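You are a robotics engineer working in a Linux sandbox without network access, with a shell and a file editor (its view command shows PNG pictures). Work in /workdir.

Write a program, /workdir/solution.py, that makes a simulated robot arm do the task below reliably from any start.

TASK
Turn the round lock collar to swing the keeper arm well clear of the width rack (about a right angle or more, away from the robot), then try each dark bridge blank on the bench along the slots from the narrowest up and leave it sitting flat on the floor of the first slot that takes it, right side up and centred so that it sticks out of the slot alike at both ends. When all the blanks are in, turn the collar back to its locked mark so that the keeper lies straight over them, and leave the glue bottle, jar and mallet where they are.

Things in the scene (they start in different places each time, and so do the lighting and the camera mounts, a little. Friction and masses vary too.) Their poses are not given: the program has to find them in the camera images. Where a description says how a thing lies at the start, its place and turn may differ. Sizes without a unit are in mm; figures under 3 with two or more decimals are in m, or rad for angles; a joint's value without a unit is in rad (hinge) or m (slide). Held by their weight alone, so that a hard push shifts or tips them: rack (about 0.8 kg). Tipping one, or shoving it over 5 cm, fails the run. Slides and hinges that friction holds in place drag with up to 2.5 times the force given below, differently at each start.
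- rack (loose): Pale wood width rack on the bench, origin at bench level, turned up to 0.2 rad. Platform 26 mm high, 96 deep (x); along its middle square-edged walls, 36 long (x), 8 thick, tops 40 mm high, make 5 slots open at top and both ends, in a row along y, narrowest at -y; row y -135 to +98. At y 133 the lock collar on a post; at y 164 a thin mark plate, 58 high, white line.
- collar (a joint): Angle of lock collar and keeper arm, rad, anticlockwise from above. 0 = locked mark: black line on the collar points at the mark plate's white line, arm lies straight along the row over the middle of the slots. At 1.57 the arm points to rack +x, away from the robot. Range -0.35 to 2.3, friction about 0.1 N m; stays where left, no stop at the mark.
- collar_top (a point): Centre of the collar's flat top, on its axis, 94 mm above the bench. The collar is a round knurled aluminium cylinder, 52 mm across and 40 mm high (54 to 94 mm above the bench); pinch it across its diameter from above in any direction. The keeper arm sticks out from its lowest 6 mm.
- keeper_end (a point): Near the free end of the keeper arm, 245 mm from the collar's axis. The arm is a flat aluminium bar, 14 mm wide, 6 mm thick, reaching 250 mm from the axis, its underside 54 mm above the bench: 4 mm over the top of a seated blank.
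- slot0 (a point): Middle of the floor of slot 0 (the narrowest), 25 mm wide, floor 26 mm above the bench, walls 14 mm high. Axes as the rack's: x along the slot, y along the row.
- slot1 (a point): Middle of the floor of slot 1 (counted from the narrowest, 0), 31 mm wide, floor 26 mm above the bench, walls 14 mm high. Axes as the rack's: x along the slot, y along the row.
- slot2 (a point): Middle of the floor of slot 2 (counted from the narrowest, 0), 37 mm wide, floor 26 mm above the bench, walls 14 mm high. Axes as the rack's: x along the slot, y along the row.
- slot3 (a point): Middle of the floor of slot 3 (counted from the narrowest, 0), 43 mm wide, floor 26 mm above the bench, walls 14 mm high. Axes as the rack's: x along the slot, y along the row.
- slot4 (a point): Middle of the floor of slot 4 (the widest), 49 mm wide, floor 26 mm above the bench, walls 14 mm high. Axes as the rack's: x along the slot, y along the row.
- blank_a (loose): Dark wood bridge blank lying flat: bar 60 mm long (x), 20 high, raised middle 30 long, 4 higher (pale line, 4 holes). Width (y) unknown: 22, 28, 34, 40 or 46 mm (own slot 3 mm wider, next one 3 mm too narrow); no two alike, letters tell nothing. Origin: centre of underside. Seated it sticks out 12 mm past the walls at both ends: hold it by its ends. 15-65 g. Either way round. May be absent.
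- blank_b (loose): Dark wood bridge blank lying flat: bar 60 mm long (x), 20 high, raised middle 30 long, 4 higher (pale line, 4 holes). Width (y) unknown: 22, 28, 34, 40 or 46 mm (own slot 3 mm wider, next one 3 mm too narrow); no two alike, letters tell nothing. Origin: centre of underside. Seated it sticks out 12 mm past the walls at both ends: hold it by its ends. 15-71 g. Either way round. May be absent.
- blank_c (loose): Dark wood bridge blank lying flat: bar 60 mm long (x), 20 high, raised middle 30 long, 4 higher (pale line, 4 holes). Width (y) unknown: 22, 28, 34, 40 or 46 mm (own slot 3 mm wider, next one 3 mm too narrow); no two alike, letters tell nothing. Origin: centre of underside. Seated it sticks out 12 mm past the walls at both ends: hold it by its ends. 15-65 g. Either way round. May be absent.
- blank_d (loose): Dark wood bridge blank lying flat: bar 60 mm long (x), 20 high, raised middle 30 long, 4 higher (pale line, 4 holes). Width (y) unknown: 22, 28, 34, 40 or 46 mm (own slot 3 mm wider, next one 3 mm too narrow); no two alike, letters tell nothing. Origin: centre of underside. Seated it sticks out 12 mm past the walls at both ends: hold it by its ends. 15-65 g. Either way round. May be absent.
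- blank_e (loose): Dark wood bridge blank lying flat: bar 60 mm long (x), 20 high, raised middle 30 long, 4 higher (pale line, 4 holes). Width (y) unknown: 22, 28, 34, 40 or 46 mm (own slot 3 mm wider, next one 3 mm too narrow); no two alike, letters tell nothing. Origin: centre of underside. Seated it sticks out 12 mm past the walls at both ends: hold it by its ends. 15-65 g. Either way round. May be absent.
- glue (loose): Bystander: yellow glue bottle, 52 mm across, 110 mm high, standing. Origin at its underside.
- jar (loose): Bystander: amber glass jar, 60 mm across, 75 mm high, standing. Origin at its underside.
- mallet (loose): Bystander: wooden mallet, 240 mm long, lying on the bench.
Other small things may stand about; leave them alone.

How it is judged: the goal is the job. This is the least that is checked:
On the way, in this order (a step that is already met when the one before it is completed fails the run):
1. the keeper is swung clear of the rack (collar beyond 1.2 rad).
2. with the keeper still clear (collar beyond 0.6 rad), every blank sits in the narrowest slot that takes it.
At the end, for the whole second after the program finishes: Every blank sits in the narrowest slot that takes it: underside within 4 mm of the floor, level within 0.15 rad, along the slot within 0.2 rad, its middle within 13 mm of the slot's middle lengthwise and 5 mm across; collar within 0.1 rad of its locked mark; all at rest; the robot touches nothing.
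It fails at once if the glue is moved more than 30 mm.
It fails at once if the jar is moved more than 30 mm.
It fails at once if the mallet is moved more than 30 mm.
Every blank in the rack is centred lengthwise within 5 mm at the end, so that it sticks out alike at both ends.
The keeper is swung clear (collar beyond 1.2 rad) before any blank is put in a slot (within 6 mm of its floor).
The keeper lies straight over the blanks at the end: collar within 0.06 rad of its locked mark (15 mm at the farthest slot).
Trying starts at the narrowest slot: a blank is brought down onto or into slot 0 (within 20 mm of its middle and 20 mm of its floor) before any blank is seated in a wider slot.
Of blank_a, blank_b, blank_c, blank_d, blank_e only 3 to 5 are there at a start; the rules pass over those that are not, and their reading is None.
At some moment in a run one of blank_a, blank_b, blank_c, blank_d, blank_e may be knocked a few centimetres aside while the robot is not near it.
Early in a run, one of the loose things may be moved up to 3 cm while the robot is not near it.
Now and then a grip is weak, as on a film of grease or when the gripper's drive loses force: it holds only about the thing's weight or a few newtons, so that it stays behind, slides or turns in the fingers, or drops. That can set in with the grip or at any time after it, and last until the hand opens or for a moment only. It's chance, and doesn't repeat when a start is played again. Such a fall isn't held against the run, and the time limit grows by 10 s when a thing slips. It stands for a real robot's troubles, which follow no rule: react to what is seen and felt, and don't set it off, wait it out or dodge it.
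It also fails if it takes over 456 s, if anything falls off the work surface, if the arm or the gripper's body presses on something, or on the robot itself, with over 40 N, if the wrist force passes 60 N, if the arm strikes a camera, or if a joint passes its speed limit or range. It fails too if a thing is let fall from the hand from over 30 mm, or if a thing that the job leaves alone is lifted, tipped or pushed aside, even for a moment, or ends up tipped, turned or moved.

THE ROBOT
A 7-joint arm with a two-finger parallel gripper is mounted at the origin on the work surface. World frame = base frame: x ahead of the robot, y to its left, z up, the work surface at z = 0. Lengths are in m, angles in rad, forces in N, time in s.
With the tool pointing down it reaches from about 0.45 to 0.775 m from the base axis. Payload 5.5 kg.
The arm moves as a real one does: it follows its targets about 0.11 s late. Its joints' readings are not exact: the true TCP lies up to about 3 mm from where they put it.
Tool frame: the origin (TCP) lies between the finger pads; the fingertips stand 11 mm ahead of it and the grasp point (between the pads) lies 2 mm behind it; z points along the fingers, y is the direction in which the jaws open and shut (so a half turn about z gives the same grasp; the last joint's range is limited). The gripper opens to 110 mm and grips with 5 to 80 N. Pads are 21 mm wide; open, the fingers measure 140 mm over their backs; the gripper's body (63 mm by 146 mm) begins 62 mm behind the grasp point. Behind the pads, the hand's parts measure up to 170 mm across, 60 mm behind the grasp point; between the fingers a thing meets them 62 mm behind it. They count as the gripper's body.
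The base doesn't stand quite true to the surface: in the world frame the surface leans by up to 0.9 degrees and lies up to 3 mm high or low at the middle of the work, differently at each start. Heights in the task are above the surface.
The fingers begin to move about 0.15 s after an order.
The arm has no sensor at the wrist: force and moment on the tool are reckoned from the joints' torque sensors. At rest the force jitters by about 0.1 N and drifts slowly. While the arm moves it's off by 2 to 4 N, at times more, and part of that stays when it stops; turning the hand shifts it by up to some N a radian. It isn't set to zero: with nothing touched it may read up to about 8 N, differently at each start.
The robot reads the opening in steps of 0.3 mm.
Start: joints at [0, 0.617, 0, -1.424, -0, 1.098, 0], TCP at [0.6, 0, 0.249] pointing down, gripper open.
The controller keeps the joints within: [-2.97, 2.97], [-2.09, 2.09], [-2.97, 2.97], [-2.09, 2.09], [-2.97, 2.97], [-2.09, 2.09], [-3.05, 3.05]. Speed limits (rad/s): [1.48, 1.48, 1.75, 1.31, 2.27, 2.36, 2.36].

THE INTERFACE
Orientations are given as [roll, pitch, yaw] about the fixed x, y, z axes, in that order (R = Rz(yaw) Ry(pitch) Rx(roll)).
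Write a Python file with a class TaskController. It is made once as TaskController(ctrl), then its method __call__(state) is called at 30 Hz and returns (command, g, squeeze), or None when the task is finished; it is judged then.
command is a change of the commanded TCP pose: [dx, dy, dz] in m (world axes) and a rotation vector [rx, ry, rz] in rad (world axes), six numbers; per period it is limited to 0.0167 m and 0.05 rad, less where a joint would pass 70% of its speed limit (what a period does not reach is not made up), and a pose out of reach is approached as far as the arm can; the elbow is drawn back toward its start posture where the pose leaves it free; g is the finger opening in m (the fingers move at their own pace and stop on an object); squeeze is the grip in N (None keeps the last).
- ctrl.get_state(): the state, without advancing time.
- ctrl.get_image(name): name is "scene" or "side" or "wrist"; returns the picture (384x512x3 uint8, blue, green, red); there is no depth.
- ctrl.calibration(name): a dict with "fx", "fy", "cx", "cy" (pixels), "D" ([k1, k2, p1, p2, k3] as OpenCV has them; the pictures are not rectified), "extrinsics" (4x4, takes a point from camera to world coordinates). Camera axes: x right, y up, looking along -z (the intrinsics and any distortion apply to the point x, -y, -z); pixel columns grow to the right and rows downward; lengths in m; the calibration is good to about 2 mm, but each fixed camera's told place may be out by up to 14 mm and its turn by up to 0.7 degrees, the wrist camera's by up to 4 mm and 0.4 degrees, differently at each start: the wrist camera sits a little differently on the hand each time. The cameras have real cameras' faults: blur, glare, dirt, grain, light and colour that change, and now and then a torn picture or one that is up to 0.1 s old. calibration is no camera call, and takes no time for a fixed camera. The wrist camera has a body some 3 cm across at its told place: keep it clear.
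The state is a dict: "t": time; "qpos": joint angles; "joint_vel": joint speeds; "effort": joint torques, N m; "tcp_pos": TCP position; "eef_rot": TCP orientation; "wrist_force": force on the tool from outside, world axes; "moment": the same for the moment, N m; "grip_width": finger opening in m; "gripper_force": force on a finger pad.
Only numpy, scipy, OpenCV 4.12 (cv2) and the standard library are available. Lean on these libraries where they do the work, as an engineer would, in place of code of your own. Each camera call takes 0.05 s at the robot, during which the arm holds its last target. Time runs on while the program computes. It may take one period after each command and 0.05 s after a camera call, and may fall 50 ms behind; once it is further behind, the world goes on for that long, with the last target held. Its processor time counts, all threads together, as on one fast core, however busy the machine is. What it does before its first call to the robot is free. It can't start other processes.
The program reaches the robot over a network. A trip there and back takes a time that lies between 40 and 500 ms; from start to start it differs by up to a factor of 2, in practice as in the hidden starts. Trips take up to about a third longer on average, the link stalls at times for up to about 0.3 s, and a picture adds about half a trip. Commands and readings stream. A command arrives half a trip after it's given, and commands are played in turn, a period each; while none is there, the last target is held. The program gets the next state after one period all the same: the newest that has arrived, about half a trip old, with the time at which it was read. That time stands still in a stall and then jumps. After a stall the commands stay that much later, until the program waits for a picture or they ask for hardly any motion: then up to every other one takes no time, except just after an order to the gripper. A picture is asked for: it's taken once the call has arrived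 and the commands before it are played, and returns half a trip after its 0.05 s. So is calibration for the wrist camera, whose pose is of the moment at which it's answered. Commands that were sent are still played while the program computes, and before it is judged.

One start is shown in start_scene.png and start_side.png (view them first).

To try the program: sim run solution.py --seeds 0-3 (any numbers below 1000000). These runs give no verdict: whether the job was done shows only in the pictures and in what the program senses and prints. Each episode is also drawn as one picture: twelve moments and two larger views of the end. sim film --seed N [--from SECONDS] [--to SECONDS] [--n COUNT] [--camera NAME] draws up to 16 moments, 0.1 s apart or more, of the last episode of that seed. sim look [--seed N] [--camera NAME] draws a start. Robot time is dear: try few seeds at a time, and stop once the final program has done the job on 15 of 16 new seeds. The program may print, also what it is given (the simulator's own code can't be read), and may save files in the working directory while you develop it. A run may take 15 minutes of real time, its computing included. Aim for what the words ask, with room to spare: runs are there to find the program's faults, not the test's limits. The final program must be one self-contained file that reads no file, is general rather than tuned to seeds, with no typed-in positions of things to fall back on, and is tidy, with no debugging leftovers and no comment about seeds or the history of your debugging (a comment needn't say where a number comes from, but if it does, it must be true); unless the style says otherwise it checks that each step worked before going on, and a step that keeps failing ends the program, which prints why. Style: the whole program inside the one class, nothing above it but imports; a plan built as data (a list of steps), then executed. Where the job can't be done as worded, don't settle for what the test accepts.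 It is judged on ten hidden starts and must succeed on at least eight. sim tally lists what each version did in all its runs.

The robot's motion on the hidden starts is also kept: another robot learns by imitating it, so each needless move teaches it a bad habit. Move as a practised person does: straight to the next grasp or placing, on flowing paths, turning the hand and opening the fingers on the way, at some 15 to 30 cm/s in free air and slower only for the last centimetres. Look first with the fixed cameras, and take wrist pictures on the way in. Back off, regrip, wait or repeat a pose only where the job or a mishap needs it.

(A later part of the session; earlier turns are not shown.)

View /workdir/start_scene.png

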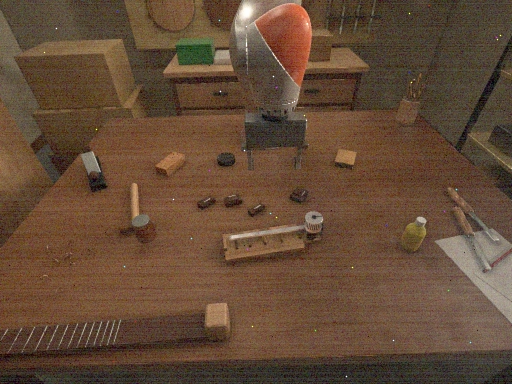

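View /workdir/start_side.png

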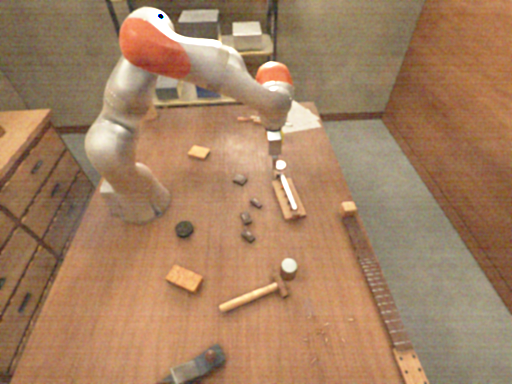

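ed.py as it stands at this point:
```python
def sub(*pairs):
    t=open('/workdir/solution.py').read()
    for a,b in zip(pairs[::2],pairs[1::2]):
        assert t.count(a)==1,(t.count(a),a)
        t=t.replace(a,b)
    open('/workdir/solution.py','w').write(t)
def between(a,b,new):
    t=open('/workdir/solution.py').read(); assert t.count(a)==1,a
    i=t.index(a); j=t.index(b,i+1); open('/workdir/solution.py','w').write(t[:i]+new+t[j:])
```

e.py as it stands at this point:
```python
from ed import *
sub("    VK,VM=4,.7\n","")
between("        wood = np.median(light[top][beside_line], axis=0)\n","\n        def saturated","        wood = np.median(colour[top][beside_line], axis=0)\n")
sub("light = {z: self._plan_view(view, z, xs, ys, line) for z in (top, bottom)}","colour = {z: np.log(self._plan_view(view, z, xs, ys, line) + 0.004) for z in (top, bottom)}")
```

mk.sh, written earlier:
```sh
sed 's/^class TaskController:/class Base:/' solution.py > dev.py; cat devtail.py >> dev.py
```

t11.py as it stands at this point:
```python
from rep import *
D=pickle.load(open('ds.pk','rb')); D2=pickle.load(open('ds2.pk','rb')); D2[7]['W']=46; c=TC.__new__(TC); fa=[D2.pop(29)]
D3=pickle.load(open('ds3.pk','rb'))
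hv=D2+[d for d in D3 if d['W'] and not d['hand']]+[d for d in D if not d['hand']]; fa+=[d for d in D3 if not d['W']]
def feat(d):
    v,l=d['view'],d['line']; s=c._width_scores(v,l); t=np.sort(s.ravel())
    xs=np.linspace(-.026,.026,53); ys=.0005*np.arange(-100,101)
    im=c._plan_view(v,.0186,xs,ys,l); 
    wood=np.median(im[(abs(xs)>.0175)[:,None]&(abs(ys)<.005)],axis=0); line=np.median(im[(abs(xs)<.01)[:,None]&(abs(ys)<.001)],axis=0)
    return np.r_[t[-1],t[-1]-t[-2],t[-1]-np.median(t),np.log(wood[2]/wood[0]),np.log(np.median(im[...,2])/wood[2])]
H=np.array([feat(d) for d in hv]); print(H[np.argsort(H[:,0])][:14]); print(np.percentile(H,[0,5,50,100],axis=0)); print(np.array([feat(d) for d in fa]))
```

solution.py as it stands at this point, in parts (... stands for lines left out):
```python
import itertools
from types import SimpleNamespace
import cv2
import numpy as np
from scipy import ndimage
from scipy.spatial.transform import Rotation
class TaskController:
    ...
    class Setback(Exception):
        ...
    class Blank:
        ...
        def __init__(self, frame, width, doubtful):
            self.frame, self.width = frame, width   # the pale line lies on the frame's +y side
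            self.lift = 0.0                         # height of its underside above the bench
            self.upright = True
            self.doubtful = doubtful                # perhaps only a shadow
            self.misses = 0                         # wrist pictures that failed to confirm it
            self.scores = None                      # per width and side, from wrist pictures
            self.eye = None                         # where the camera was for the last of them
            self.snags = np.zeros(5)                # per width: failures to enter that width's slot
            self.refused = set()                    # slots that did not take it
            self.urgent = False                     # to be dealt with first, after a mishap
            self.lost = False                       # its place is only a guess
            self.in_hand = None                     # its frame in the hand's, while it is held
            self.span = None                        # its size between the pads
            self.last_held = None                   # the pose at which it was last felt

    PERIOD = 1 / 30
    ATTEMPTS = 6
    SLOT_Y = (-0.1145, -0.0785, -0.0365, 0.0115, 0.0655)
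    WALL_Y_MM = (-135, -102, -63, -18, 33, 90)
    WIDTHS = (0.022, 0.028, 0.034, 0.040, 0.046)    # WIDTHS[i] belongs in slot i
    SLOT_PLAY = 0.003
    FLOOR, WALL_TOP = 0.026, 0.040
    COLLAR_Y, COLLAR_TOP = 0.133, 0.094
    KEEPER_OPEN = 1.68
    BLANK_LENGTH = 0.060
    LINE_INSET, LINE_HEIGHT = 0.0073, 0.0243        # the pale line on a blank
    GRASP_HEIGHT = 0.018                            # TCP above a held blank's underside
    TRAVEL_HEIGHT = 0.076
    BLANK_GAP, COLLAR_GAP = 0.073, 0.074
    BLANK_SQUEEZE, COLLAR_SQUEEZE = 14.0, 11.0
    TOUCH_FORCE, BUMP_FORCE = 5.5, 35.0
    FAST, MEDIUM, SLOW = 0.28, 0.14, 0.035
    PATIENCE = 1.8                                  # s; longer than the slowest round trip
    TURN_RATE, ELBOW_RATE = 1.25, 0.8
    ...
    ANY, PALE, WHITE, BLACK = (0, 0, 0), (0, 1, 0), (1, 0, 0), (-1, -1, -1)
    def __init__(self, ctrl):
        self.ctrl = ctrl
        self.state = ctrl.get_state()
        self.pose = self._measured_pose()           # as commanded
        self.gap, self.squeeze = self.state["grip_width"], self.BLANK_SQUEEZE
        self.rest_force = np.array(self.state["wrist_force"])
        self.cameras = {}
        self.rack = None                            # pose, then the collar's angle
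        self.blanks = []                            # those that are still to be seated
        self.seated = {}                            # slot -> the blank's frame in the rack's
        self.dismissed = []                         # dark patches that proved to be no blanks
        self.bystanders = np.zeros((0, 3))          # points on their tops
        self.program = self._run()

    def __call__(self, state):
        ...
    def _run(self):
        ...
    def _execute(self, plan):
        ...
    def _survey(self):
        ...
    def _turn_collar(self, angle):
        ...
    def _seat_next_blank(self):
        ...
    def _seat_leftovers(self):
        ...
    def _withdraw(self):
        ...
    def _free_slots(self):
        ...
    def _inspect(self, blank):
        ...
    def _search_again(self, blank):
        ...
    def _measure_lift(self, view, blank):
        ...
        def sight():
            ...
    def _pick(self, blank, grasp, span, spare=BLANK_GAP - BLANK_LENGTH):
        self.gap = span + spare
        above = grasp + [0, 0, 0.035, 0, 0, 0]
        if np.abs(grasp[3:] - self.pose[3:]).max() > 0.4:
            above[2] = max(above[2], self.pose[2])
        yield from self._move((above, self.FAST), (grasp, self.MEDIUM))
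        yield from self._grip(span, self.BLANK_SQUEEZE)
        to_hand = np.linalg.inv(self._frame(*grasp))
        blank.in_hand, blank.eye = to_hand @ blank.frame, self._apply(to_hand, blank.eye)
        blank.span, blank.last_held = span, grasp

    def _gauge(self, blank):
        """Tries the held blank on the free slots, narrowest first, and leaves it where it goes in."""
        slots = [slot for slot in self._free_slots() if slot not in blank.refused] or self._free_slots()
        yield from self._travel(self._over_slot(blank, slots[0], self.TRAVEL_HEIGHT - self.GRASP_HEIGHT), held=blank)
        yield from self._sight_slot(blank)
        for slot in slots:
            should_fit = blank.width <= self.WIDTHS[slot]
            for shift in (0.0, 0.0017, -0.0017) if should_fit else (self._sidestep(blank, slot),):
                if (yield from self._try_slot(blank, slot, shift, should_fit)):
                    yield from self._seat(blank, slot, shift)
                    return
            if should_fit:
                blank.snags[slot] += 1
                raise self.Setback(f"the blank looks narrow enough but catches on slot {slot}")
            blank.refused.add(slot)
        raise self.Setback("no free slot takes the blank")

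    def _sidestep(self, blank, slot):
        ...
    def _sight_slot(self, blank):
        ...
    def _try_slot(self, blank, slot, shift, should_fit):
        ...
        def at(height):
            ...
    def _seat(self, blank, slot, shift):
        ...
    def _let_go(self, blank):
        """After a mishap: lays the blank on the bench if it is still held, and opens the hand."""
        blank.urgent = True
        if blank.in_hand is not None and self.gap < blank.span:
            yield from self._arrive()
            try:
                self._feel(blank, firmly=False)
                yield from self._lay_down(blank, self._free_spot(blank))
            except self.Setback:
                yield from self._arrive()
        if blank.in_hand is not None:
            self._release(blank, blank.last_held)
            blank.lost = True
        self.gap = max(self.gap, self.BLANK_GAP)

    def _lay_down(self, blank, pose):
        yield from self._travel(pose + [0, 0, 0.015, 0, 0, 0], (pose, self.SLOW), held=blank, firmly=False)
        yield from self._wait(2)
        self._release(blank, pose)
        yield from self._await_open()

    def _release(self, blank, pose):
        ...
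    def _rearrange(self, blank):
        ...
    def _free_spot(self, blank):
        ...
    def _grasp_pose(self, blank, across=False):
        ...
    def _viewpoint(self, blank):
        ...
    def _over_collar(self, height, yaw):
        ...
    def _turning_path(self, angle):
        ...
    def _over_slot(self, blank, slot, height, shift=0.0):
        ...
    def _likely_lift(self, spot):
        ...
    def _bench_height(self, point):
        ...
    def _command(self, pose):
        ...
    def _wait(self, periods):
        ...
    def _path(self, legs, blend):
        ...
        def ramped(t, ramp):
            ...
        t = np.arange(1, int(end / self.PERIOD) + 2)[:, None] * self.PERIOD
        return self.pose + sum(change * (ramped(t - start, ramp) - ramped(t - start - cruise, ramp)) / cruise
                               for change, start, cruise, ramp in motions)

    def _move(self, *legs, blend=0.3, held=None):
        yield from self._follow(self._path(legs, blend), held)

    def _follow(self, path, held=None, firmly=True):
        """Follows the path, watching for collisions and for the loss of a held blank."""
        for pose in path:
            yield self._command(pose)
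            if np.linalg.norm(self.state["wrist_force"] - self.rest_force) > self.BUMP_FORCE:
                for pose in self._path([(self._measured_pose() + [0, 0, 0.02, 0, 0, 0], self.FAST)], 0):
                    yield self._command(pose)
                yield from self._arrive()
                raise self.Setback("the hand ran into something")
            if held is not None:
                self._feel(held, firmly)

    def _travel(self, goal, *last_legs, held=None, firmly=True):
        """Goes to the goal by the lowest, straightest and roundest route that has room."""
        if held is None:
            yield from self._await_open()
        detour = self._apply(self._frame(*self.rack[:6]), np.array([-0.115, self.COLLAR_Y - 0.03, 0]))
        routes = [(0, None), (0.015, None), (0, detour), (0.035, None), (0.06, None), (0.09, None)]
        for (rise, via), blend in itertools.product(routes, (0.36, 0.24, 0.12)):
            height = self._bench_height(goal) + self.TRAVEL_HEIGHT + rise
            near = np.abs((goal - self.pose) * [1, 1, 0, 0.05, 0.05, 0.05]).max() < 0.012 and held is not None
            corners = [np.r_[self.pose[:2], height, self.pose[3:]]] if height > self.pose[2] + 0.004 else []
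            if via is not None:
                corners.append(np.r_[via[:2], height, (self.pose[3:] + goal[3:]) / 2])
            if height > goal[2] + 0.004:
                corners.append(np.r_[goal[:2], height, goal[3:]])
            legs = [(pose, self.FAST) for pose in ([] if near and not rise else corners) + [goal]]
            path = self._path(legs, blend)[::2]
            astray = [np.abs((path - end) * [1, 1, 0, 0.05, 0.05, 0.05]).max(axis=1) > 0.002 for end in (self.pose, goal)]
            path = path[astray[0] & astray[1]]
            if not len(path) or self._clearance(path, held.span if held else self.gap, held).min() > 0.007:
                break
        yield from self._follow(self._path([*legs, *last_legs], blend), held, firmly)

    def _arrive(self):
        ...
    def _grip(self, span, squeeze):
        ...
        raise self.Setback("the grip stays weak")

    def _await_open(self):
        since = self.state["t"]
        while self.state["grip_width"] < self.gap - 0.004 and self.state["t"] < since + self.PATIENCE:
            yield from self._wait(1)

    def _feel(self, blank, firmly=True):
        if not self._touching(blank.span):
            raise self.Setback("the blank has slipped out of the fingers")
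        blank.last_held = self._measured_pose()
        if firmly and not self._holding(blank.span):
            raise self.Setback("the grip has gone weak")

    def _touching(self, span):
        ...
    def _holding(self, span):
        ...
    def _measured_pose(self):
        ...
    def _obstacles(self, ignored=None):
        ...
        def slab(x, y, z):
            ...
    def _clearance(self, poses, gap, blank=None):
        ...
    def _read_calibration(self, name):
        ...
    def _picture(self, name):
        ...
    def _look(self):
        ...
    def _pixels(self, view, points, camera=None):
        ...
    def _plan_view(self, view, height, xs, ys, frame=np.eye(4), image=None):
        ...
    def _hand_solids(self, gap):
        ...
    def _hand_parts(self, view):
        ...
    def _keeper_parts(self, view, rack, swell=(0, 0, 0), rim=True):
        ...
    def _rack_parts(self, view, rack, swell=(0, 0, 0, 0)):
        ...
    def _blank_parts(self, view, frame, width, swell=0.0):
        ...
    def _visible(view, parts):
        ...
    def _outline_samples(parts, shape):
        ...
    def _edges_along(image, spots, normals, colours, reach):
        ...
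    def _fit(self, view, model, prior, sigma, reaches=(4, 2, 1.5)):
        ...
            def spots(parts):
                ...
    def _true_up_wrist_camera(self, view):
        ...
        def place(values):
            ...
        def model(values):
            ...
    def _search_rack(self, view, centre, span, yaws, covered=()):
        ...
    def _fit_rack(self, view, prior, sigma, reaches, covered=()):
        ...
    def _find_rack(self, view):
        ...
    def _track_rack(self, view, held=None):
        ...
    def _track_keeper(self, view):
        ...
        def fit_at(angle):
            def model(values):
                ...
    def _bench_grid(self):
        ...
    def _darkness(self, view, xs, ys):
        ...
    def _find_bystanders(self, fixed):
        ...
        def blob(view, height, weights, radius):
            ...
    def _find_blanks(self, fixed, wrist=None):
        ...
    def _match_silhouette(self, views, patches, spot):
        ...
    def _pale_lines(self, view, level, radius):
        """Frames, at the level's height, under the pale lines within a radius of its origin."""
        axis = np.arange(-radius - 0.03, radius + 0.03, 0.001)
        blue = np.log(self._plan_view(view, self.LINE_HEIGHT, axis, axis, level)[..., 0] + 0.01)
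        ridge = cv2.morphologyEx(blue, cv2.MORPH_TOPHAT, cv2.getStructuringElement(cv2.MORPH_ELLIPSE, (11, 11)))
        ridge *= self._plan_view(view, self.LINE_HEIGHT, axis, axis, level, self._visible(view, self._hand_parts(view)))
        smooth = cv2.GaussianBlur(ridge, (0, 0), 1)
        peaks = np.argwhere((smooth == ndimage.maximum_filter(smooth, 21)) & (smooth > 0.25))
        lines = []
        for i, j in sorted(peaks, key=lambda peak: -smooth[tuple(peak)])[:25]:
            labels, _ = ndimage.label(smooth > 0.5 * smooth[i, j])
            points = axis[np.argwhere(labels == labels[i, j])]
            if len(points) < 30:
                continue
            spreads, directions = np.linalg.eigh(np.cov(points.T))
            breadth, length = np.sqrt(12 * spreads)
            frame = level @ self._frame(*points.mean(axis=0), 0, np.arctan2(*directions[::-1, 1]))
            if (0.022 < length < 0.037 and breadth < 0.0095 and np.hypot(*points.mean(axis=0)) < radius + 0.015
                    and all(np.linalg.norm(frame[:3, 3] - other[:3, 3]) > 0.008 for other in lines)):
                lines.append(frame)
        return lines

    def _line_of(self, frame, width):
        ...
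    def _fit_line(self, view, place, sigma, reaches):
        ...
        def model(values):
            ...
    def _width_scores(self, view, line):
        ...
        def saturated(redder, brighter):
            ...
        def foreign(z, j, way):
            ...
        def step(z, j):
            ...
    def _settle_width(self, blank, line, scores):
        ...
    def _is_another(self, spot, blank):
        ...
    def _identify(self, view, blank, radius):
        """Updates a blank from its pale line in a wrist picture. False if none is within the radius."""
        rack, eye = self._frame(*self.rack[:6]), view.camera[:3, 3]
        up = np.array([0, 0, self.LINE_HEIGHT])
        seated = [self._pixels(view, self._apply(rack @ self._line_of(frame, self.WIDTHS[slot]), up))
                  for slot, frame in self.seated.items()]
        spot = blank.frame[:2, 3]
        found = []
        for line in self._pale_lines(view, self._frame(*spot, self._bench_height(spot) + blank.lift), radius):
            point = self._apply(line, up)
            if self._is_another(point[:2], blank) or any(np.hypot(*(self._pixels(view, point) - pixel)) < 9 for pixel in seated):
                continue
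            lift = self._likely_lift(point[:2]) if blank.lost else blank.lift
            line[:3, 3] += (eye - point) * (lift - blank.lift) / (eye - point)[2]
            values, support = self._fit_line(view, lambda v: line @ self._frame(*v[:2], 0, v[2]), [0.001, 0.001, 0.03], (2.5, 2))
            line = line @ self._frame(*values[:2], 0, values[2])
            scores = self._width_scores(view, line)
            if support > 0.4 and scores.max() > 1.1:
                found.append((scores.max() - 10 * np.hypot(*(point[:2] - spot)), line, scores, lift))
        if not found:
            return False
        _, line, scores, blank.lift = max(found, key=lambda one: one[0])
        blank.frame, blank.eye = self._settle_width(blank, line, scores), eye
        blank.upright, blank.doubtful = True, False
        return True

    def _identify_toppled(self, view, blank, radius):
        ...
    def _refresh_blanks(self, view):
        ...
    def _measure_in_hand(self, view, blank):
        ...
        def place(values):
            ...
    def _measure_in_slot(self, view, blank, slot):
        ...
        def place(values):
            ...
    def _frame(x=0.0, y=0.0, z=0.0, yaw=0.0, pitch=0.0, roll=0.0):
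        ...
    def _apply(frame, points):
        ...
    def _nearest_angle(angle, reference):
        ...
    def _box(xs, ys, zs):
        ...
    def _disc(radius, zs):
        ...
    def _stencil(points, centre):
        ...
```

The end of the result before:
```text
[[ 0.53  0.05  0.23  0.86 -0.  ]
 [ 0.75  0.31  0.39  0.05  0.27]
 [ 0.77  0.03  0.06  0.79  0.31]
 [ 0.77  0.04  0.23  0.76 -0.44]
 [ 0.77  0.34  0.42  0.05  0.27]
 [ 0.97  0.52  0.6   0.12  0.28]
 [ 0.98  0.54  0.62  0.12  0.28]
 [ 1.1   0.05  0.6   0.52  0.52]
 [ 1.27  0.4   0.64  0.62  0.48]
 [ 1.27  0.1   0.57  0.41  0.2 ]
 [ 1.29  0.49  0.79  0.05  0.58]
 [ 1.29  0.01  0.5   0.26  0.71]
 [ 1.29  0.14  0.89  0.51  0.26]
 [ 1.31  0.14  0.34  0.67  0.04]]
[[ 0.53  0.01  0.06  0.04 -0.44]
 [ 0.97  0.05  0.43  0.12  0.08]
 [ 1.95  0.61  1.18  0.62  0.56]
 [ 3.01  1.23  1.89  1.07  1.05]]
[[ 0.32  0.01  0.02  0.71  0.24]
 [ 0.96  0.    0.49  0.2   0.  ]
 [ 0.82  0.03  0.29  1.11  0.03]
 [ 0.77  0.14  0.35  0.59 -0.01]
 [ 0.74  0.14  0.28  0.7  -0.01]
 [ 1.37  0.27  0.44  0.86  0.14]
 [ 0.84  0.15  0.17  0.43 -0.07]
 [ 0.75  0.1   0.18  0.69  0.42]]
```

```bash
cd /workdir && cat >> t11.py <<'E'
ims=[]
for d in fa+[hv[i] for i in np.argsort(H[:,0])[:8]]:
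    ax=np.arange(-.06,.06,.0005); im=c._plan_view(d['view'],.0243,ax,ax,d['line']); ims.append((np.clip(im,0,1)**(1/2.2)*255).astype(np.uint8))
sheet(ims,4)
E
python3 t11.py >/dev/null
```

View /workdir/m.png

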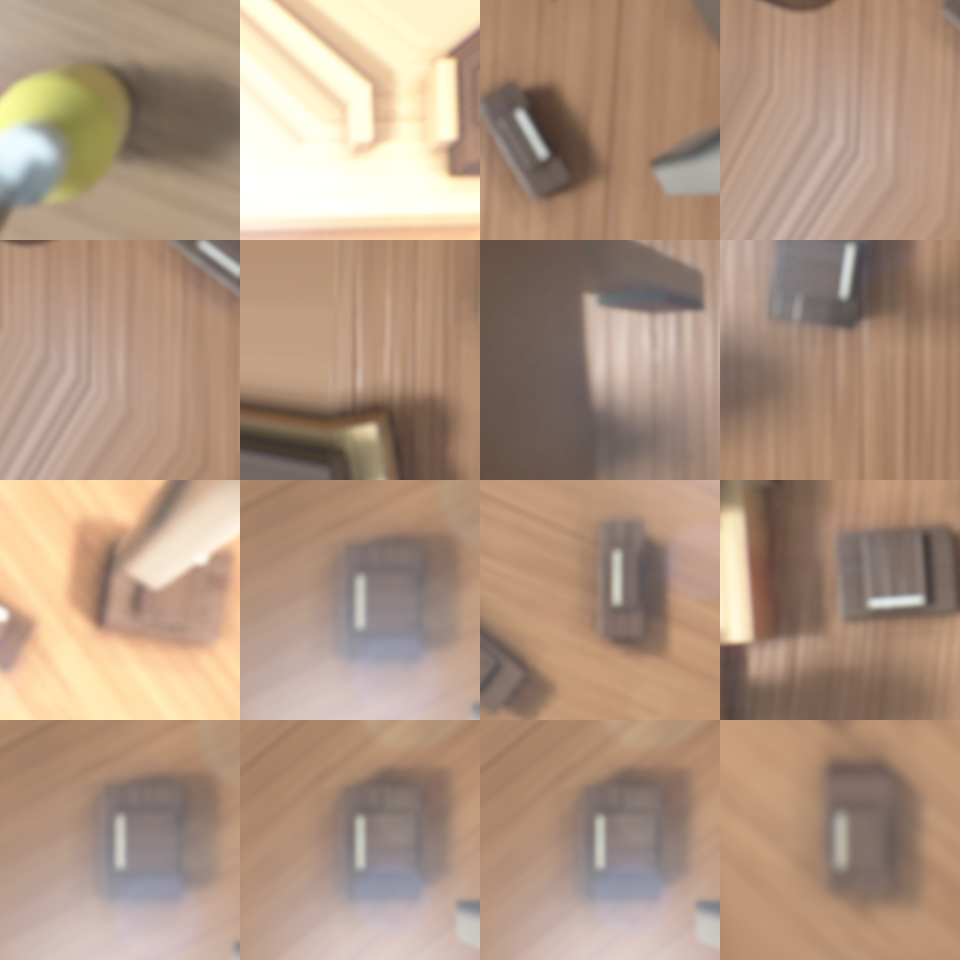

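```bash
cd /workdir && sed -i 's/np.log(wood\[2\]\/wood\[0\]),/np.log(line[0]\/wood[0]),/' t11.py && python3 t11.py
```

```text
[[ 0.53  0.05  0.23 -0.04 -0.  ]
 [ 0.75  0.31  0.39  0.74  0.27]
 [ 0.77  0.03  0.06  0.09  0.31]
 [ 0.77  0.04  0.23  0.13 -0.44]
 [ 0.77  0.34  0.42  0.74  0.27]
 [ 0.97  0.52  0.6   0.78  0.28]
 [ 0.98  0.54  0.62  0.78  0.28]
 [ 1.1   0.05  0.6   1.07  0.52]
 [ 1.27  0.4   0.64  0.4   0.48]
 [ 1.27  0.1   0.57  0.31  0.2 ]
 [ 1.29  0.49  0.79  0.76  0.58]
 [ 1.29  0.01  0.5   1.02  0.71]
 [ 1.29  0.14  0.89  0.85  0.26]
 [ 1.31  0.14  0.34  0.06  0.04]]
[[ 0.53  0.01  0.06 -0.24 -0.44]
 [ 0.97  0.05  0.43  0.15  0.08]
 [ 1.95  0.61  1.18  1.54  0.56]
 [ 3.01  1.23  1.89  2.34  1.05]]
[[ 0.32  0.01  0.02 -0.02  0.24]
 [ 0.96  0.    0.49  0.03  0.  ]
 [ 0.82  0.03  0.29  0.24  0.03]
 [ 0.77  0.14  0.35  0.09 -0.01]
 [ 0.74  0.14  0.28  0.18 -0.01]
 [ 1.37  0.27  0.44  0.37  0.14]
 [ 0.84  0.15  0.17  0.23 -0.07]
 [ 0.75  0.1   0.18  0.58  0.42]]
```

```bash
cd /workdir && cat > e.py <<'E'
from ed import *
sub('"""Frames, at the level\'s height, under the pale lines within a radius of its origin."""','"""Frames, at the level\'s height, under the pale lines near its origin, and their contrasts."""',
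"other[:3, 3]) > 0.008 for other in lines)):\n                lines.append(frame)","other[:3, 3]) > 0.008 for other, _ in lines)):\n                lines.append((frame, smooth[i, j]))",
"        for line in self._pale_lines(view,","        for line, contrast in self._pale_lines(view,",
"""scores.max() > 1.1:
                found.append((scores.max() - 10""","""scores.max() > (0.6 if contrast > 0.55 else 1.1):
                found.append((scores.max() + contrast - 10""")
E
python3 e.py; cat > t12.py <<'E'
exec(open('t11.py').read().split('H=np')[0])
def con(d):
    L=c._pale_lines(d['view'],d['line'],.005); return max([x for _,x in L],default=0)
print([round(float(con(d)),2) for d in fa]); print(sorted((round(float(feat(d)[0]),2),round(float(con(d)),2)) for d in hv)[:25])
E
python3 t12.py
```

```text
[0.33, 0.0, 0.33, 0.27, 0.25, 0.55, 0.3, 0.35]
[(0.53, 0.3), (0.75, 0.81), (0.77, 0.42), (0.77, 0.81), (0.77, 1.24), (0.97, 0.87), (0.98, 0.87), (1.1, 0.78), (1.27, 0.61), (1.27, 0.89), (1.29, 0.69), (1.29, 0.93), (1.29, 1.08), (1.31, 0.51), (1.31, 0.9), (1.33, 1.16), (1.42, 0.74), (1.42, 0.96), (1.44, 1.6), (1.47, 1.26), (1.48, 0.76), (1.5, 1.07), (1.5, 1.07), (1.51, 2.17), (1.53, 0.47)]
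```

```bash
cd /workdir && cat > e.py <<'E'
from ed import *
sub("contrast > 0.55 else","contrast > 0.6 else",
"            self.last_held = None                   # the pose at which it was last felt\n",
"            self.last_held = None                   # the pose at which it was last felt\n            self.weak = 0                           # periods for which the grip has been weak\n",
"self.TRAVEL_HEIGHT - self.GRASP_HEIGHT), held=blank)\n","self.TRAVEL_HEIGHT - self.GRASP_HEIGHT),\n                                held=blank, leeway=7)\n",
"self._feel(blank, firmly=False)","self._feel(blank, np.inf)",
"held=blank, firmly=False)","held=blank, leeway=np.inf)",
"def _follow(self, path, held=None, firmly=True)","def _follow(self, path, held=None, leeway=0)",
"self._feel(held, firmly)","self._feel(held, leeway)",
"*last_legs, held=None, firmly=True)","*last_legs, held=None, leeway=0)",
"blend), held, firmly)","blend), held, leeway)",
"    def _feel(self, blank, firmly=True):\n","    def _feel(self, blank, leeway=0):\n        \"\"\"Checks the hold on the blank. The grip may have been weak for leeway periods.\"\"\"\n",
"        if firmly and not self._holding(blank.span):\n","        blank.weak = 0 if self._holding(blank.span) else blank.weak + 1\n        if blank.weak > leeway:\n",
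"blank.span, blank.last_held = span, grasp","blank.span, blank.last_held, blank.weak = span, grasp, 0",
"        self.bystanders = np.zeros((0, 3))          # points on their tops\n",
"        self.bottle = self.jar = None               # where they stand\n        self.clutter = None                         # points on low things such as the mallet\n        self.bystanders = None                      # points on the tops of all of those\n")
E
python3 e.py; sh mk.sh; mkdir -p r3; mv data/run_* r3/; sim run dev.py --seeds 5-9
```

```text
seed 5: ran (73.97 s, 1.04 s of it while the program computed)
  peaks (forces smoothed over 0.04 s; joint_speed as a share of its limit): {'wrist_N': 27.24, 'joint_speed': 0.56}
  printed:
      4.5   rack d [-0.9 -0.7 -0.9 11.8 -0.1  0.2  4.2] abs [-0.8  5.1  1.9] 0.73
      4.5   keeper -0.054 [-0.2 -1. ]
      8.1   keeper 1.675 [ 0.6 -1. ]
     12.6 identify True [ 0.3539 -0.3101  0.0002] 0.022 -> 0.028 0.0 (2.07, 0.47)
     16.9   in hand True 0.028 [  0.  -0. -18.] [ -0.6   0.1 -21.5] (2.97, 0.78)
     16.9   rack d [ 0.6  1.4  0.6 -6.2  0.5  0.1  0. ] abs [-0.2  5.6  1.9] 0.86
     19.2   try 0 0.0 False False [18.6]
     20.5   try 1 0.0 True True [-0.4]
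     21.8   in slot 1 [-0.5 -0.3] fz 1.2
     24.0 identify True [ 0.5335 -0.0635  0.0006] 0.022 -> 0.022 0.0 (2.86, 1.0)
     27.3   in hand True 0.022 [  0.   0. -18.] [ -0.2  -0.2 -19.4] (3.84, 1.06)
     27.3   rack d [ 0.1  0.7 -0.8 -0.9  0.4 -0.2  0. ] abs [-1.   6.   1.8] 0.85
    30.9 s, seat blank 2: the grip has gone weak
     32.2 identify True [ 0.6086 -0.1978 -0.0009] 0.022 -> 0.022 0.0 (2.81, 0.91)
     35.0   in hand True 0.022 [  0.   0. -18.] [ -0.3  -0.1 -19.6] (3.73, 0.85)
     35.0   rack d [ 0.2  0.2  0.1 -0.4  0.4 -0.2  0. ] abs [-0.9  6.4  1.6] 0.85
     35.9   try 0 0.0 True True [1.1]
     37.1   in slot 0 [-0.1  0.3] fz 0.8
     40.0 identify True [0.4245 0.3257 0.0015] 0.034 -> 0.04 0.0 (2.23, 0.75)
     44.2   in hand True 0.04 [  0.  -0. -18.] [ -0.   -0.  -14.3] (3.26, 0.79)
     44.2   rack d [-0.9 -0.9  1.2  0.2  0.1  0.8  0. ] abs [0.2 6.5 2.4] 0.85
     46.5   try 2 0.0 False False [25.5]
     48.0   try 3 0.0 True True [1.3]
     49.2   in slot 3 [-0.1 -0.3] fz 1.6
     51.7 identify True [ 0.4681 -0.1282  0.0013] 0.034 -> 0.034 0.0 (2.41, 0.91)
     55.4   in hand True 0.034 [  0.  -0. -18.] [ -0.5   0.1 -20.5] (3.42, 0.96)
     55.4   rack d [-0.   0.  -0.3 -1.2  0.2  0.6  0. ] abs [-0.1  6.6  2.9] 0.85
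     56.3   try 2 0.0 True True [0.7]
     57.5   in slot 2 [-0.3 -0. ] fz 2.0
     59.8 identify True [0.4782 0.0477 0.0015] 0.04 -> 0.046 0.0 (1.69, 0.28)
     63.5   in hand True 0.046 [ -0.  -0. -18.] [ -0.    0.1 -18.3] (2.69, 0.5)
     63.5   rack d [-0.4  0.5  0.4  3.6  0.1  0.5 -0.9] abs [0.4 6.8 3.4] 0.73
     64.4   try 4 0.0 True True [0.5]
     65.7   in slot 4 [ 0.7 -0.3] fz 2.2
     67.0   rack d [-1.6  0.1  0.1 -7.8  0.   0.1  6.1] abs [0.5 6.8 3.5] 0.75
     67.0   keeper 1.682 [-0.4 -0.2]
     70.7   keeper 0.01 [-0.8 -0.8]
     70.7   rack d [  3.3   0.7   0.2  22.2  -0.1   0.1 -23.7] abs [0.7 6.7 3.6] 0.73
    done: slots [0, 1, 2, 3, 4] filled, collar at -0.014 rad
    saved data/run_1799223231.95.pk
seed 6: stopped at 57.46 s: the force at the wrist passed 60 N (57.46 s, 1.06 s of it while the program computed)
  peaks (forces smoothed over 0.04 s; joint_speed as a share of its limit): {'wrist_N': 72.76, 'joint_speed': 0.7}
  printed:
      3.6   rack d [-1.1 -0.6 -1.4 -1.3 -0.   0.2 -1.4] abs [ 1.1 -3.1  0.8] 0.75
      3.6   keeper 0.171 [ 0.4 -1.1]
      7.0   keeper 1.692 [ 0.7 -0.8]
      9.5 identify True [0.4046 0.1421 0.0006] 0.028 -> 0.022 0.0 (1.79, 0.82)
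     13.1   in hand True 0.022 [  0.   0. -18.] [  0.5   0.3 -14. ] (2.93, 0.96)
     13.1   rack d [-0.2  0.5  1.7  6.9 -0.1 -0.4  0. ] abs [ 2.8 -3.2  0.4] 0.85
     13.9   try 0 0.0 True True [1.9]
     15.2   in slot 0 [-0.5  0.4] fz 3.3
     17.0 identify True [ 0.448  -0.0531  0.0024] 0.028 -> 0.028 0.0 (2.05, 0.24)
     19.9   in hand True 0.028 [  0.   0. -18.] [  0.2   0.1 -16.5] (2.78, 0.26)
     19.9   rack d [ 0.3  0.6 -0.8 -1.6  0.1  0.3  0. ] abs [ 2.  -3.2  0.7] 0.83
     20.8   try 1 0.0 True True [0.3]
     21.9   in slot 1 [-0.4 -0.1] fz 1.2
     24.4 identify True [ 0.4119 -0.2915  0.0013] 0.034 -> 0.04 0.0 (2.0, 0.05)
     25.4 identify True [ 0.4088 -0.2924  0.0013] 0.04 -> 0.034 0.0 (1.79, 0.06)
     28.9   in hand True 0.034 [ -0.   0. -18.] [  0.4   0.4 -16.2] (2.47, 0.02)
     28.9   rack d [-0.5 -0.  -0.9  0.6  0.1  0.2  0. ] abs [ 1.1 -3.   1. ] 0.84
     29.7   try 2 0.0 True True [0.9]
     30.8   in slot 2 [-0.2 -0.5] fz 2.3
     34.0 identify True [ 0.6635 -0.0047  0.0015] 0.04 -> 0.04 0.0 (1.42, 0.2)
     35.1 identify False [ 0.6635 -0.0047  0.0015] 0.04 -> 0.04 0.0 (1.42, 0.2)
     35.7 identify True [ 0.618  -0.0764  0.0014] 0.04 -> 0.04 0.0 (1.33, 0.23)
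     37.1 identify True [ 0.58   -0.1088  0.0012] 0.04 -> 0.046 0.0 (2.09, 0.57)
     37.1 rearrange True 0.0 [0.]
    37.1 s, seat any blank left over: there is no room to grasp the blank
     39.3 identify True [ 0.6151 -0.118   0.001 ] 0.046 -> 0.046 0.0 (1.37, 0.33)
     41.6 identify True [ 0.615  -0.1126  0.0011] 0.046 -> 0.046 0.0 (1.08, 0.02)
     41.6 rearrange True 0.0 [0.]
    41.6 s, seat any blank left over: there is no room to grasp the blank
     42.4 identify True [ 0.5728 -0.1045  0.0011] 0.046 -> 0.046 0.0 (1.26, 0.07)
     44.8 identify True [ 0.6153 -0.1181  0.001 ] 0.046 -> 0.046 0.0 (1.24, 0.28)
     47.0 identify True [ 0.5833 -0.1015  0.0011] 0.046 -> 0.04 0.0 (1.39, 0.24)
     47.0 rearrange True 0.0 [0.]
    47.0 s, seat any blank left over: there is no room to grasp the blank
     49.4 identify True [ 0.6147 -0.1184  0.0011] 0.04 -> 0.046 0.0 (1.62, 0.26)
     51.6 identify True [ 0.5833 -0.1016  0.0011] 0.046 -> 0.04 0.0 (1.54, 0.11)
     54.0 identify True [ 0.6179 -0.1185  0.0011] 0.04 -> 0.04 0.0 (1.52, 0.28)
     54.0 rearrange True 0.0 [0.]
    54.0 s, seat any blank left over: there is no room to grasp the blank
     56.1 identify True [ 0.6461 -0.1166  0.0011] 0.04 -> 0.046 0.0 (1.29, 0.19)
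     56.1 rearrange True 0.0 [0.0008]
seed 7: ran (62.86 s, 1.11 s of it while the program computed)
  peaks (forces smoothed over 0.04 s; joint_speed as a share of its limit): {'wrist_N': 26.84, 'joint_speed': 0.56}
  printed:
      5.0   rack d [-0.5 -0.8 -0.4  6.3 -0.1  0.2 -1.4] abs [ 2.9 -2.  -1.2] 0.76
      5.0   keeper 0.028 [-0.  -0.9]
      9.1   keeper 1.669 [ 0.6 -1.5]
     13.0 identify True [0.4057 0.2277 0.0021] 0.022 -> 0.034 0.0 (1.56, 0.58)
     17.2   in hand True 0.034 [  0.   0. -18.] [  0.2   0.1 -16. ] (2.39, 0.45)
     17.2   rack d [ 1.1  2.3 -1.8  3.4 -0.4  0.6  0. ] abs [ 1.2 -2.4 -0.5] 0.85
     19.5   try 0 0.0 False False [26.0]
     22.2   try 1 0.0 False False [28.0]
     23.8   try 2 0.0 True True [-0.2]
     25.1   in slot 2 [-0. -1.] fz 1.9
     28.0 identify True [ 0.4079 -0.25    0.0007] 0.022 -> 0.022 0.0 (1.64, 0.51)
     31.8   in hand True 0.022 [ -0.  -0. -18.] [ -0.5   0.1 -20.4] (2.5, 0.47)
     31.8   rack d [-0.4 -0.6  2.4  0.   0.   0.1  0. ] abs [ 3.6 -2.4 -0.4] 0.85
     32.8   try 0 0.0 True True [1.2]
     34.2   in slot 0 [-0.5  0.8] fz 1.4
     36.7 identify True [0.5013 0.1783 0.003 ] 0.022 -> 0.028 0.0 (1.91, 0.26)
     40.6   in hand True 0.028 [  0.   0. -18.] [  0.1   0.3 -16.6] (2.76, 0.48)
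     40.6   rack d [-0.2  0.5  0.8 -1.6  0.4  0.7  0. ] abs [ 4.4 -2.   0.3] 0.82
     41.7   try 1 0.0 True True [1.5]
     43.0   in slot 1 [-0.7  0.8] fz 1.5
     45.5 identify True [ 0.5262 -0.0287  0.0041] 0.04 -> 0.04 0.0 (2.07, 1.03)
     49.1   in hand True 0.04 [  0.   0. -18.] [ -0.3   0.3 -19.5] (3.04, 1.02)
     49.1   rack d [-0.5  0.2  1.1  1.  -0.   0.2 -7.2] abs [ 5.5 -2.   0.5] 0.75
     50.2   try 3 0.0 True True [-0.1]
     51.6   in slot 3 [-0.6  0.7] fz 1.4
     54.9   rack d [-1.3  0.2  0.1 -2.3  0.   0.1 -1.2] abs [ 5.6 -2.   0.5] 0.75
     54.9   keeper 1.663 [ 0.2 -0.3]
     59.1   keeper 0.017 [-0.1 -0.7]
     59.1   rack d [  1.8   0.3  -0.3  12.3  -0.1   0.2 -14.2] abs [ 5.3 -2.1  0.7] 0.71
    done: slots [0, 1, 2, 3] filled, collar at 0.003 rad
    saved data/run_1799223216.26.pk
seed 8: ran (62.07 s, 1.06 s of it while the program computed)
  peaks (forces smoothed over 0.04 s; joint_speed as a share of its limit): {'wrist_N': 24.94, 'joint_speed': 0.57}
  printed:
      3.9   rack d [-0.5 -0.3 -0.2 -1.3 -0.   0.1  1.5] abs [-0.3 -1.3 -2.2] 0.77
      3.9   keeper -0.145 [-0.  -0.5]
      7.6   keeper 1.69 [ 0.  -0.4]
     10.1 identify True [ 0.4256 -0.0112 -0.0007] 0.028 -> 0.028 0.0 (1.78, 0.47)
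     13.5   in hand True 0.028 [ -0.   0. -18.] [  0.2   0.1 -17.1] (2.9, 0.62)
     13.5   rack d [0.4 0.6 0.5 0.2 0.3 0.2 0. ] abs [ 0.2 -1.  -2. ] 0.85
     15.8   try 0 0.0 False False [18.0]
     17.1   try 1 0.0 True True [2.4]
     18.4   in slot 1 [-0.4  0.6] fz 2.0
     20.4 identify True [ 0.4121 -0.2508  0.0004] 0.034 -> 0.034 0.0 (1.98, 0.43)
     23.7   in hand True 0.034 [  0.   0. -18.] [  0.2   0.1 -17.1] (3.02, 0.71)
     23.7   rack d [ 0.5  0.7 -1.8 -0.8 -0.1  0.1  0. ] abs [-1.5 -1.1 -1.9] 0.86
     26.0   try 0 -0.0 False False [24.9]
     28.2   try 2 0.0 True True [1.7]
     29.4   in slot 2 [-0.  -0.7] fz 1.7
     31.6 identify True [ 0.488   0.1027 -0.002 ] 0.04 -> 0.04 0.0 (1.33, 0.41)
     35.1   in hand True 0.04 [  0.   0. -18.] [  0.1   0.  -16.6] (2.17, 0.73)
     35.1   rack d [-0.5 -0.4  1.3  0.8 -0.1  0.1  0. ] abs [-0.2 -1.2 -1.7] 0.85
     37.5   try 0 -0.0025 False False [23.9]
     40.0   try 3 0.0 True True [0.6]
     41.3   in slot 3 [0.  0.1] fz 1.6
     43.2 identify True [ 0.4546 -0.1484 -0.0003] 0.046 -> 0.046 0.0 (1.84, 0.75)
     46.2   in hand True 0.046 [  0.   0. -18.] [  0.2   0.1 -17.1] (2.86, 1.11)
     46.2   rack d [ 0.   0.  -0.1 -0.2  0.   0.2  0. ] abs [-0.3 -1.1 -1.6] 0.85
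     48.5   try 0 -0.0055 False False [23.5]
     51.5   try 4 0.0 True True [0.0]
     52.7   in slot 4 [-0.5  0.1] fz 0.7
     55.1   rack d [ -2.8  -0.1   0.1 -10.3   0.    0.1   2. ] abs [-0.3 -1.1 -1.5] 0.74
     55.1   keeper 1.694 [ 0.1 -0.2]
     58.8   keeper 0.015 [ 0.1 -0.3]
     58.8   rack d [  1.5   0.7  -0.2  12.3  -0.    0.  -12.6] abs [-0.5 -1.1 -1.5] 0.78
    done: slots [1, 2, 3, 4] filled, collar at 0.002 rad
    saved data/run_1799223217.75.pk
seed 9: ran (58.99 s, 1.0 s of it while the program computed)
  peaks (forces smoothed over 0.04 s; joint_speed as a share of its limit): {'wrist_N': 26.69, 'joint_speed': 0.56}
  printed:
      4.6   rack d [-1.2  1.5 -0.7  3.  -0.   0.1  1.8] abs [-1.6  7.8 -2. ] 0.74
      4.6   keeper 0.081 [-0.1 -0.9]
      8.3   keeper 1.684 [-0.8  0.3]
     11.5 identify True [ 0.495  -0.1019  0.0002] 0.034 -> 0.028 0.0 (1.81, 0.48)
     15.1   in hand True 0.028 [  0.   0. -18.] [ -0.1   0.1 -18.7] (3.1, 1.08)
     15.1   rack d [ 1.2 -0.  -1.1 -2.6  0.6  0.2  0. ] abs [-2.8  8.4 -1.7] 0.85
     17.4   try 0 0.0 False False [25.2]
     18.8   try 1 0.0 True True [-0.7]
     20.1   in slot 1 [ 0.1 -0.1] fz -0.1
     22.5 identify True [ 0.5124  0.0833 -0.0015] 0.034 -> 0.034 0.0 (1.81, 0.75)
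     26.1   in hand True 0.034 [  0.   0. -18.] [  0.1  -0.  -17.7] (2.96, 0.95)
     26.1   rack d [ 0.1  0.2 -0.7 -2.   0.3  0.1  0. ] abs [-3.4  8.7 -1.6] 0.85
     28.4   try 0 -0.0 False False [24.9]
     30.5   try 2 0.0 True True [0.8]
     31.8   in slot 2 [ 0.  -0.8] fz 0.8
     35.0 identify True [ 0.3637 -0.3828  0.0004] 0.04 -> 0.04 0.0 (2.06, 0.81)
     39.1   in hand True 0.04 [  0.   0. -18.] [  0.2   0.1 -15.7] (3.07, 1.08)
     39.1   rack d [-0.1 -0.3  0.9 -0.6  0.2  0.2  0. ] abs [-2.5  8.9 -1.5] 0.85
     41.4   try 0 -0.0025 False False [25.1]
     44.0   try 3 0.0 True True [-0.4]
     45.3   in slot 3 [-0.1  0. ] fz 0.5
     49.4 identify False [ 0.614   0.33   -0.0027] 0.022 -> 0.022 0.0 None
     50.1 identify False [ 0.614   0.33   -0.0027] 0.022 -> 0.022 0.0 None
     51.9   rack d [-2.3  0.6 -0.1 -2.5  0.   0.1  1.6] abs [-2.6  8.9 -1.4] 0.75
     51.9   keeper 1.688 [-0.2 -0.4]
     55.6   keeper 0.006 [-0.1 -0.9]
     55.6   rack d [ 1.1  0.6 -0.2  9.2 -0.   0.  -9.5] abs [-2.8  8.9 -1.3] 0.72
    done: slots [1, 2, 3] filled, collar at -0.003 rad
    saved data/run_1799223270.48.pk
seed 5 drawn, picture: /workdir/pics/film_46_5.png
seed 6 drawn, picture: /workdir/pics/film_46_6.png
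seed 7 drawn, picture: /workdir/pics/film_46_7.png
seed 8 drawn, picture: /workdir/pics/film_46_8.png
seed 9 drawn, picture: /workdir/pics/film_46_9.png
5 run
```

View /workdir/pics/film_46_6.png

View /workdir/pics/film_46_9.png

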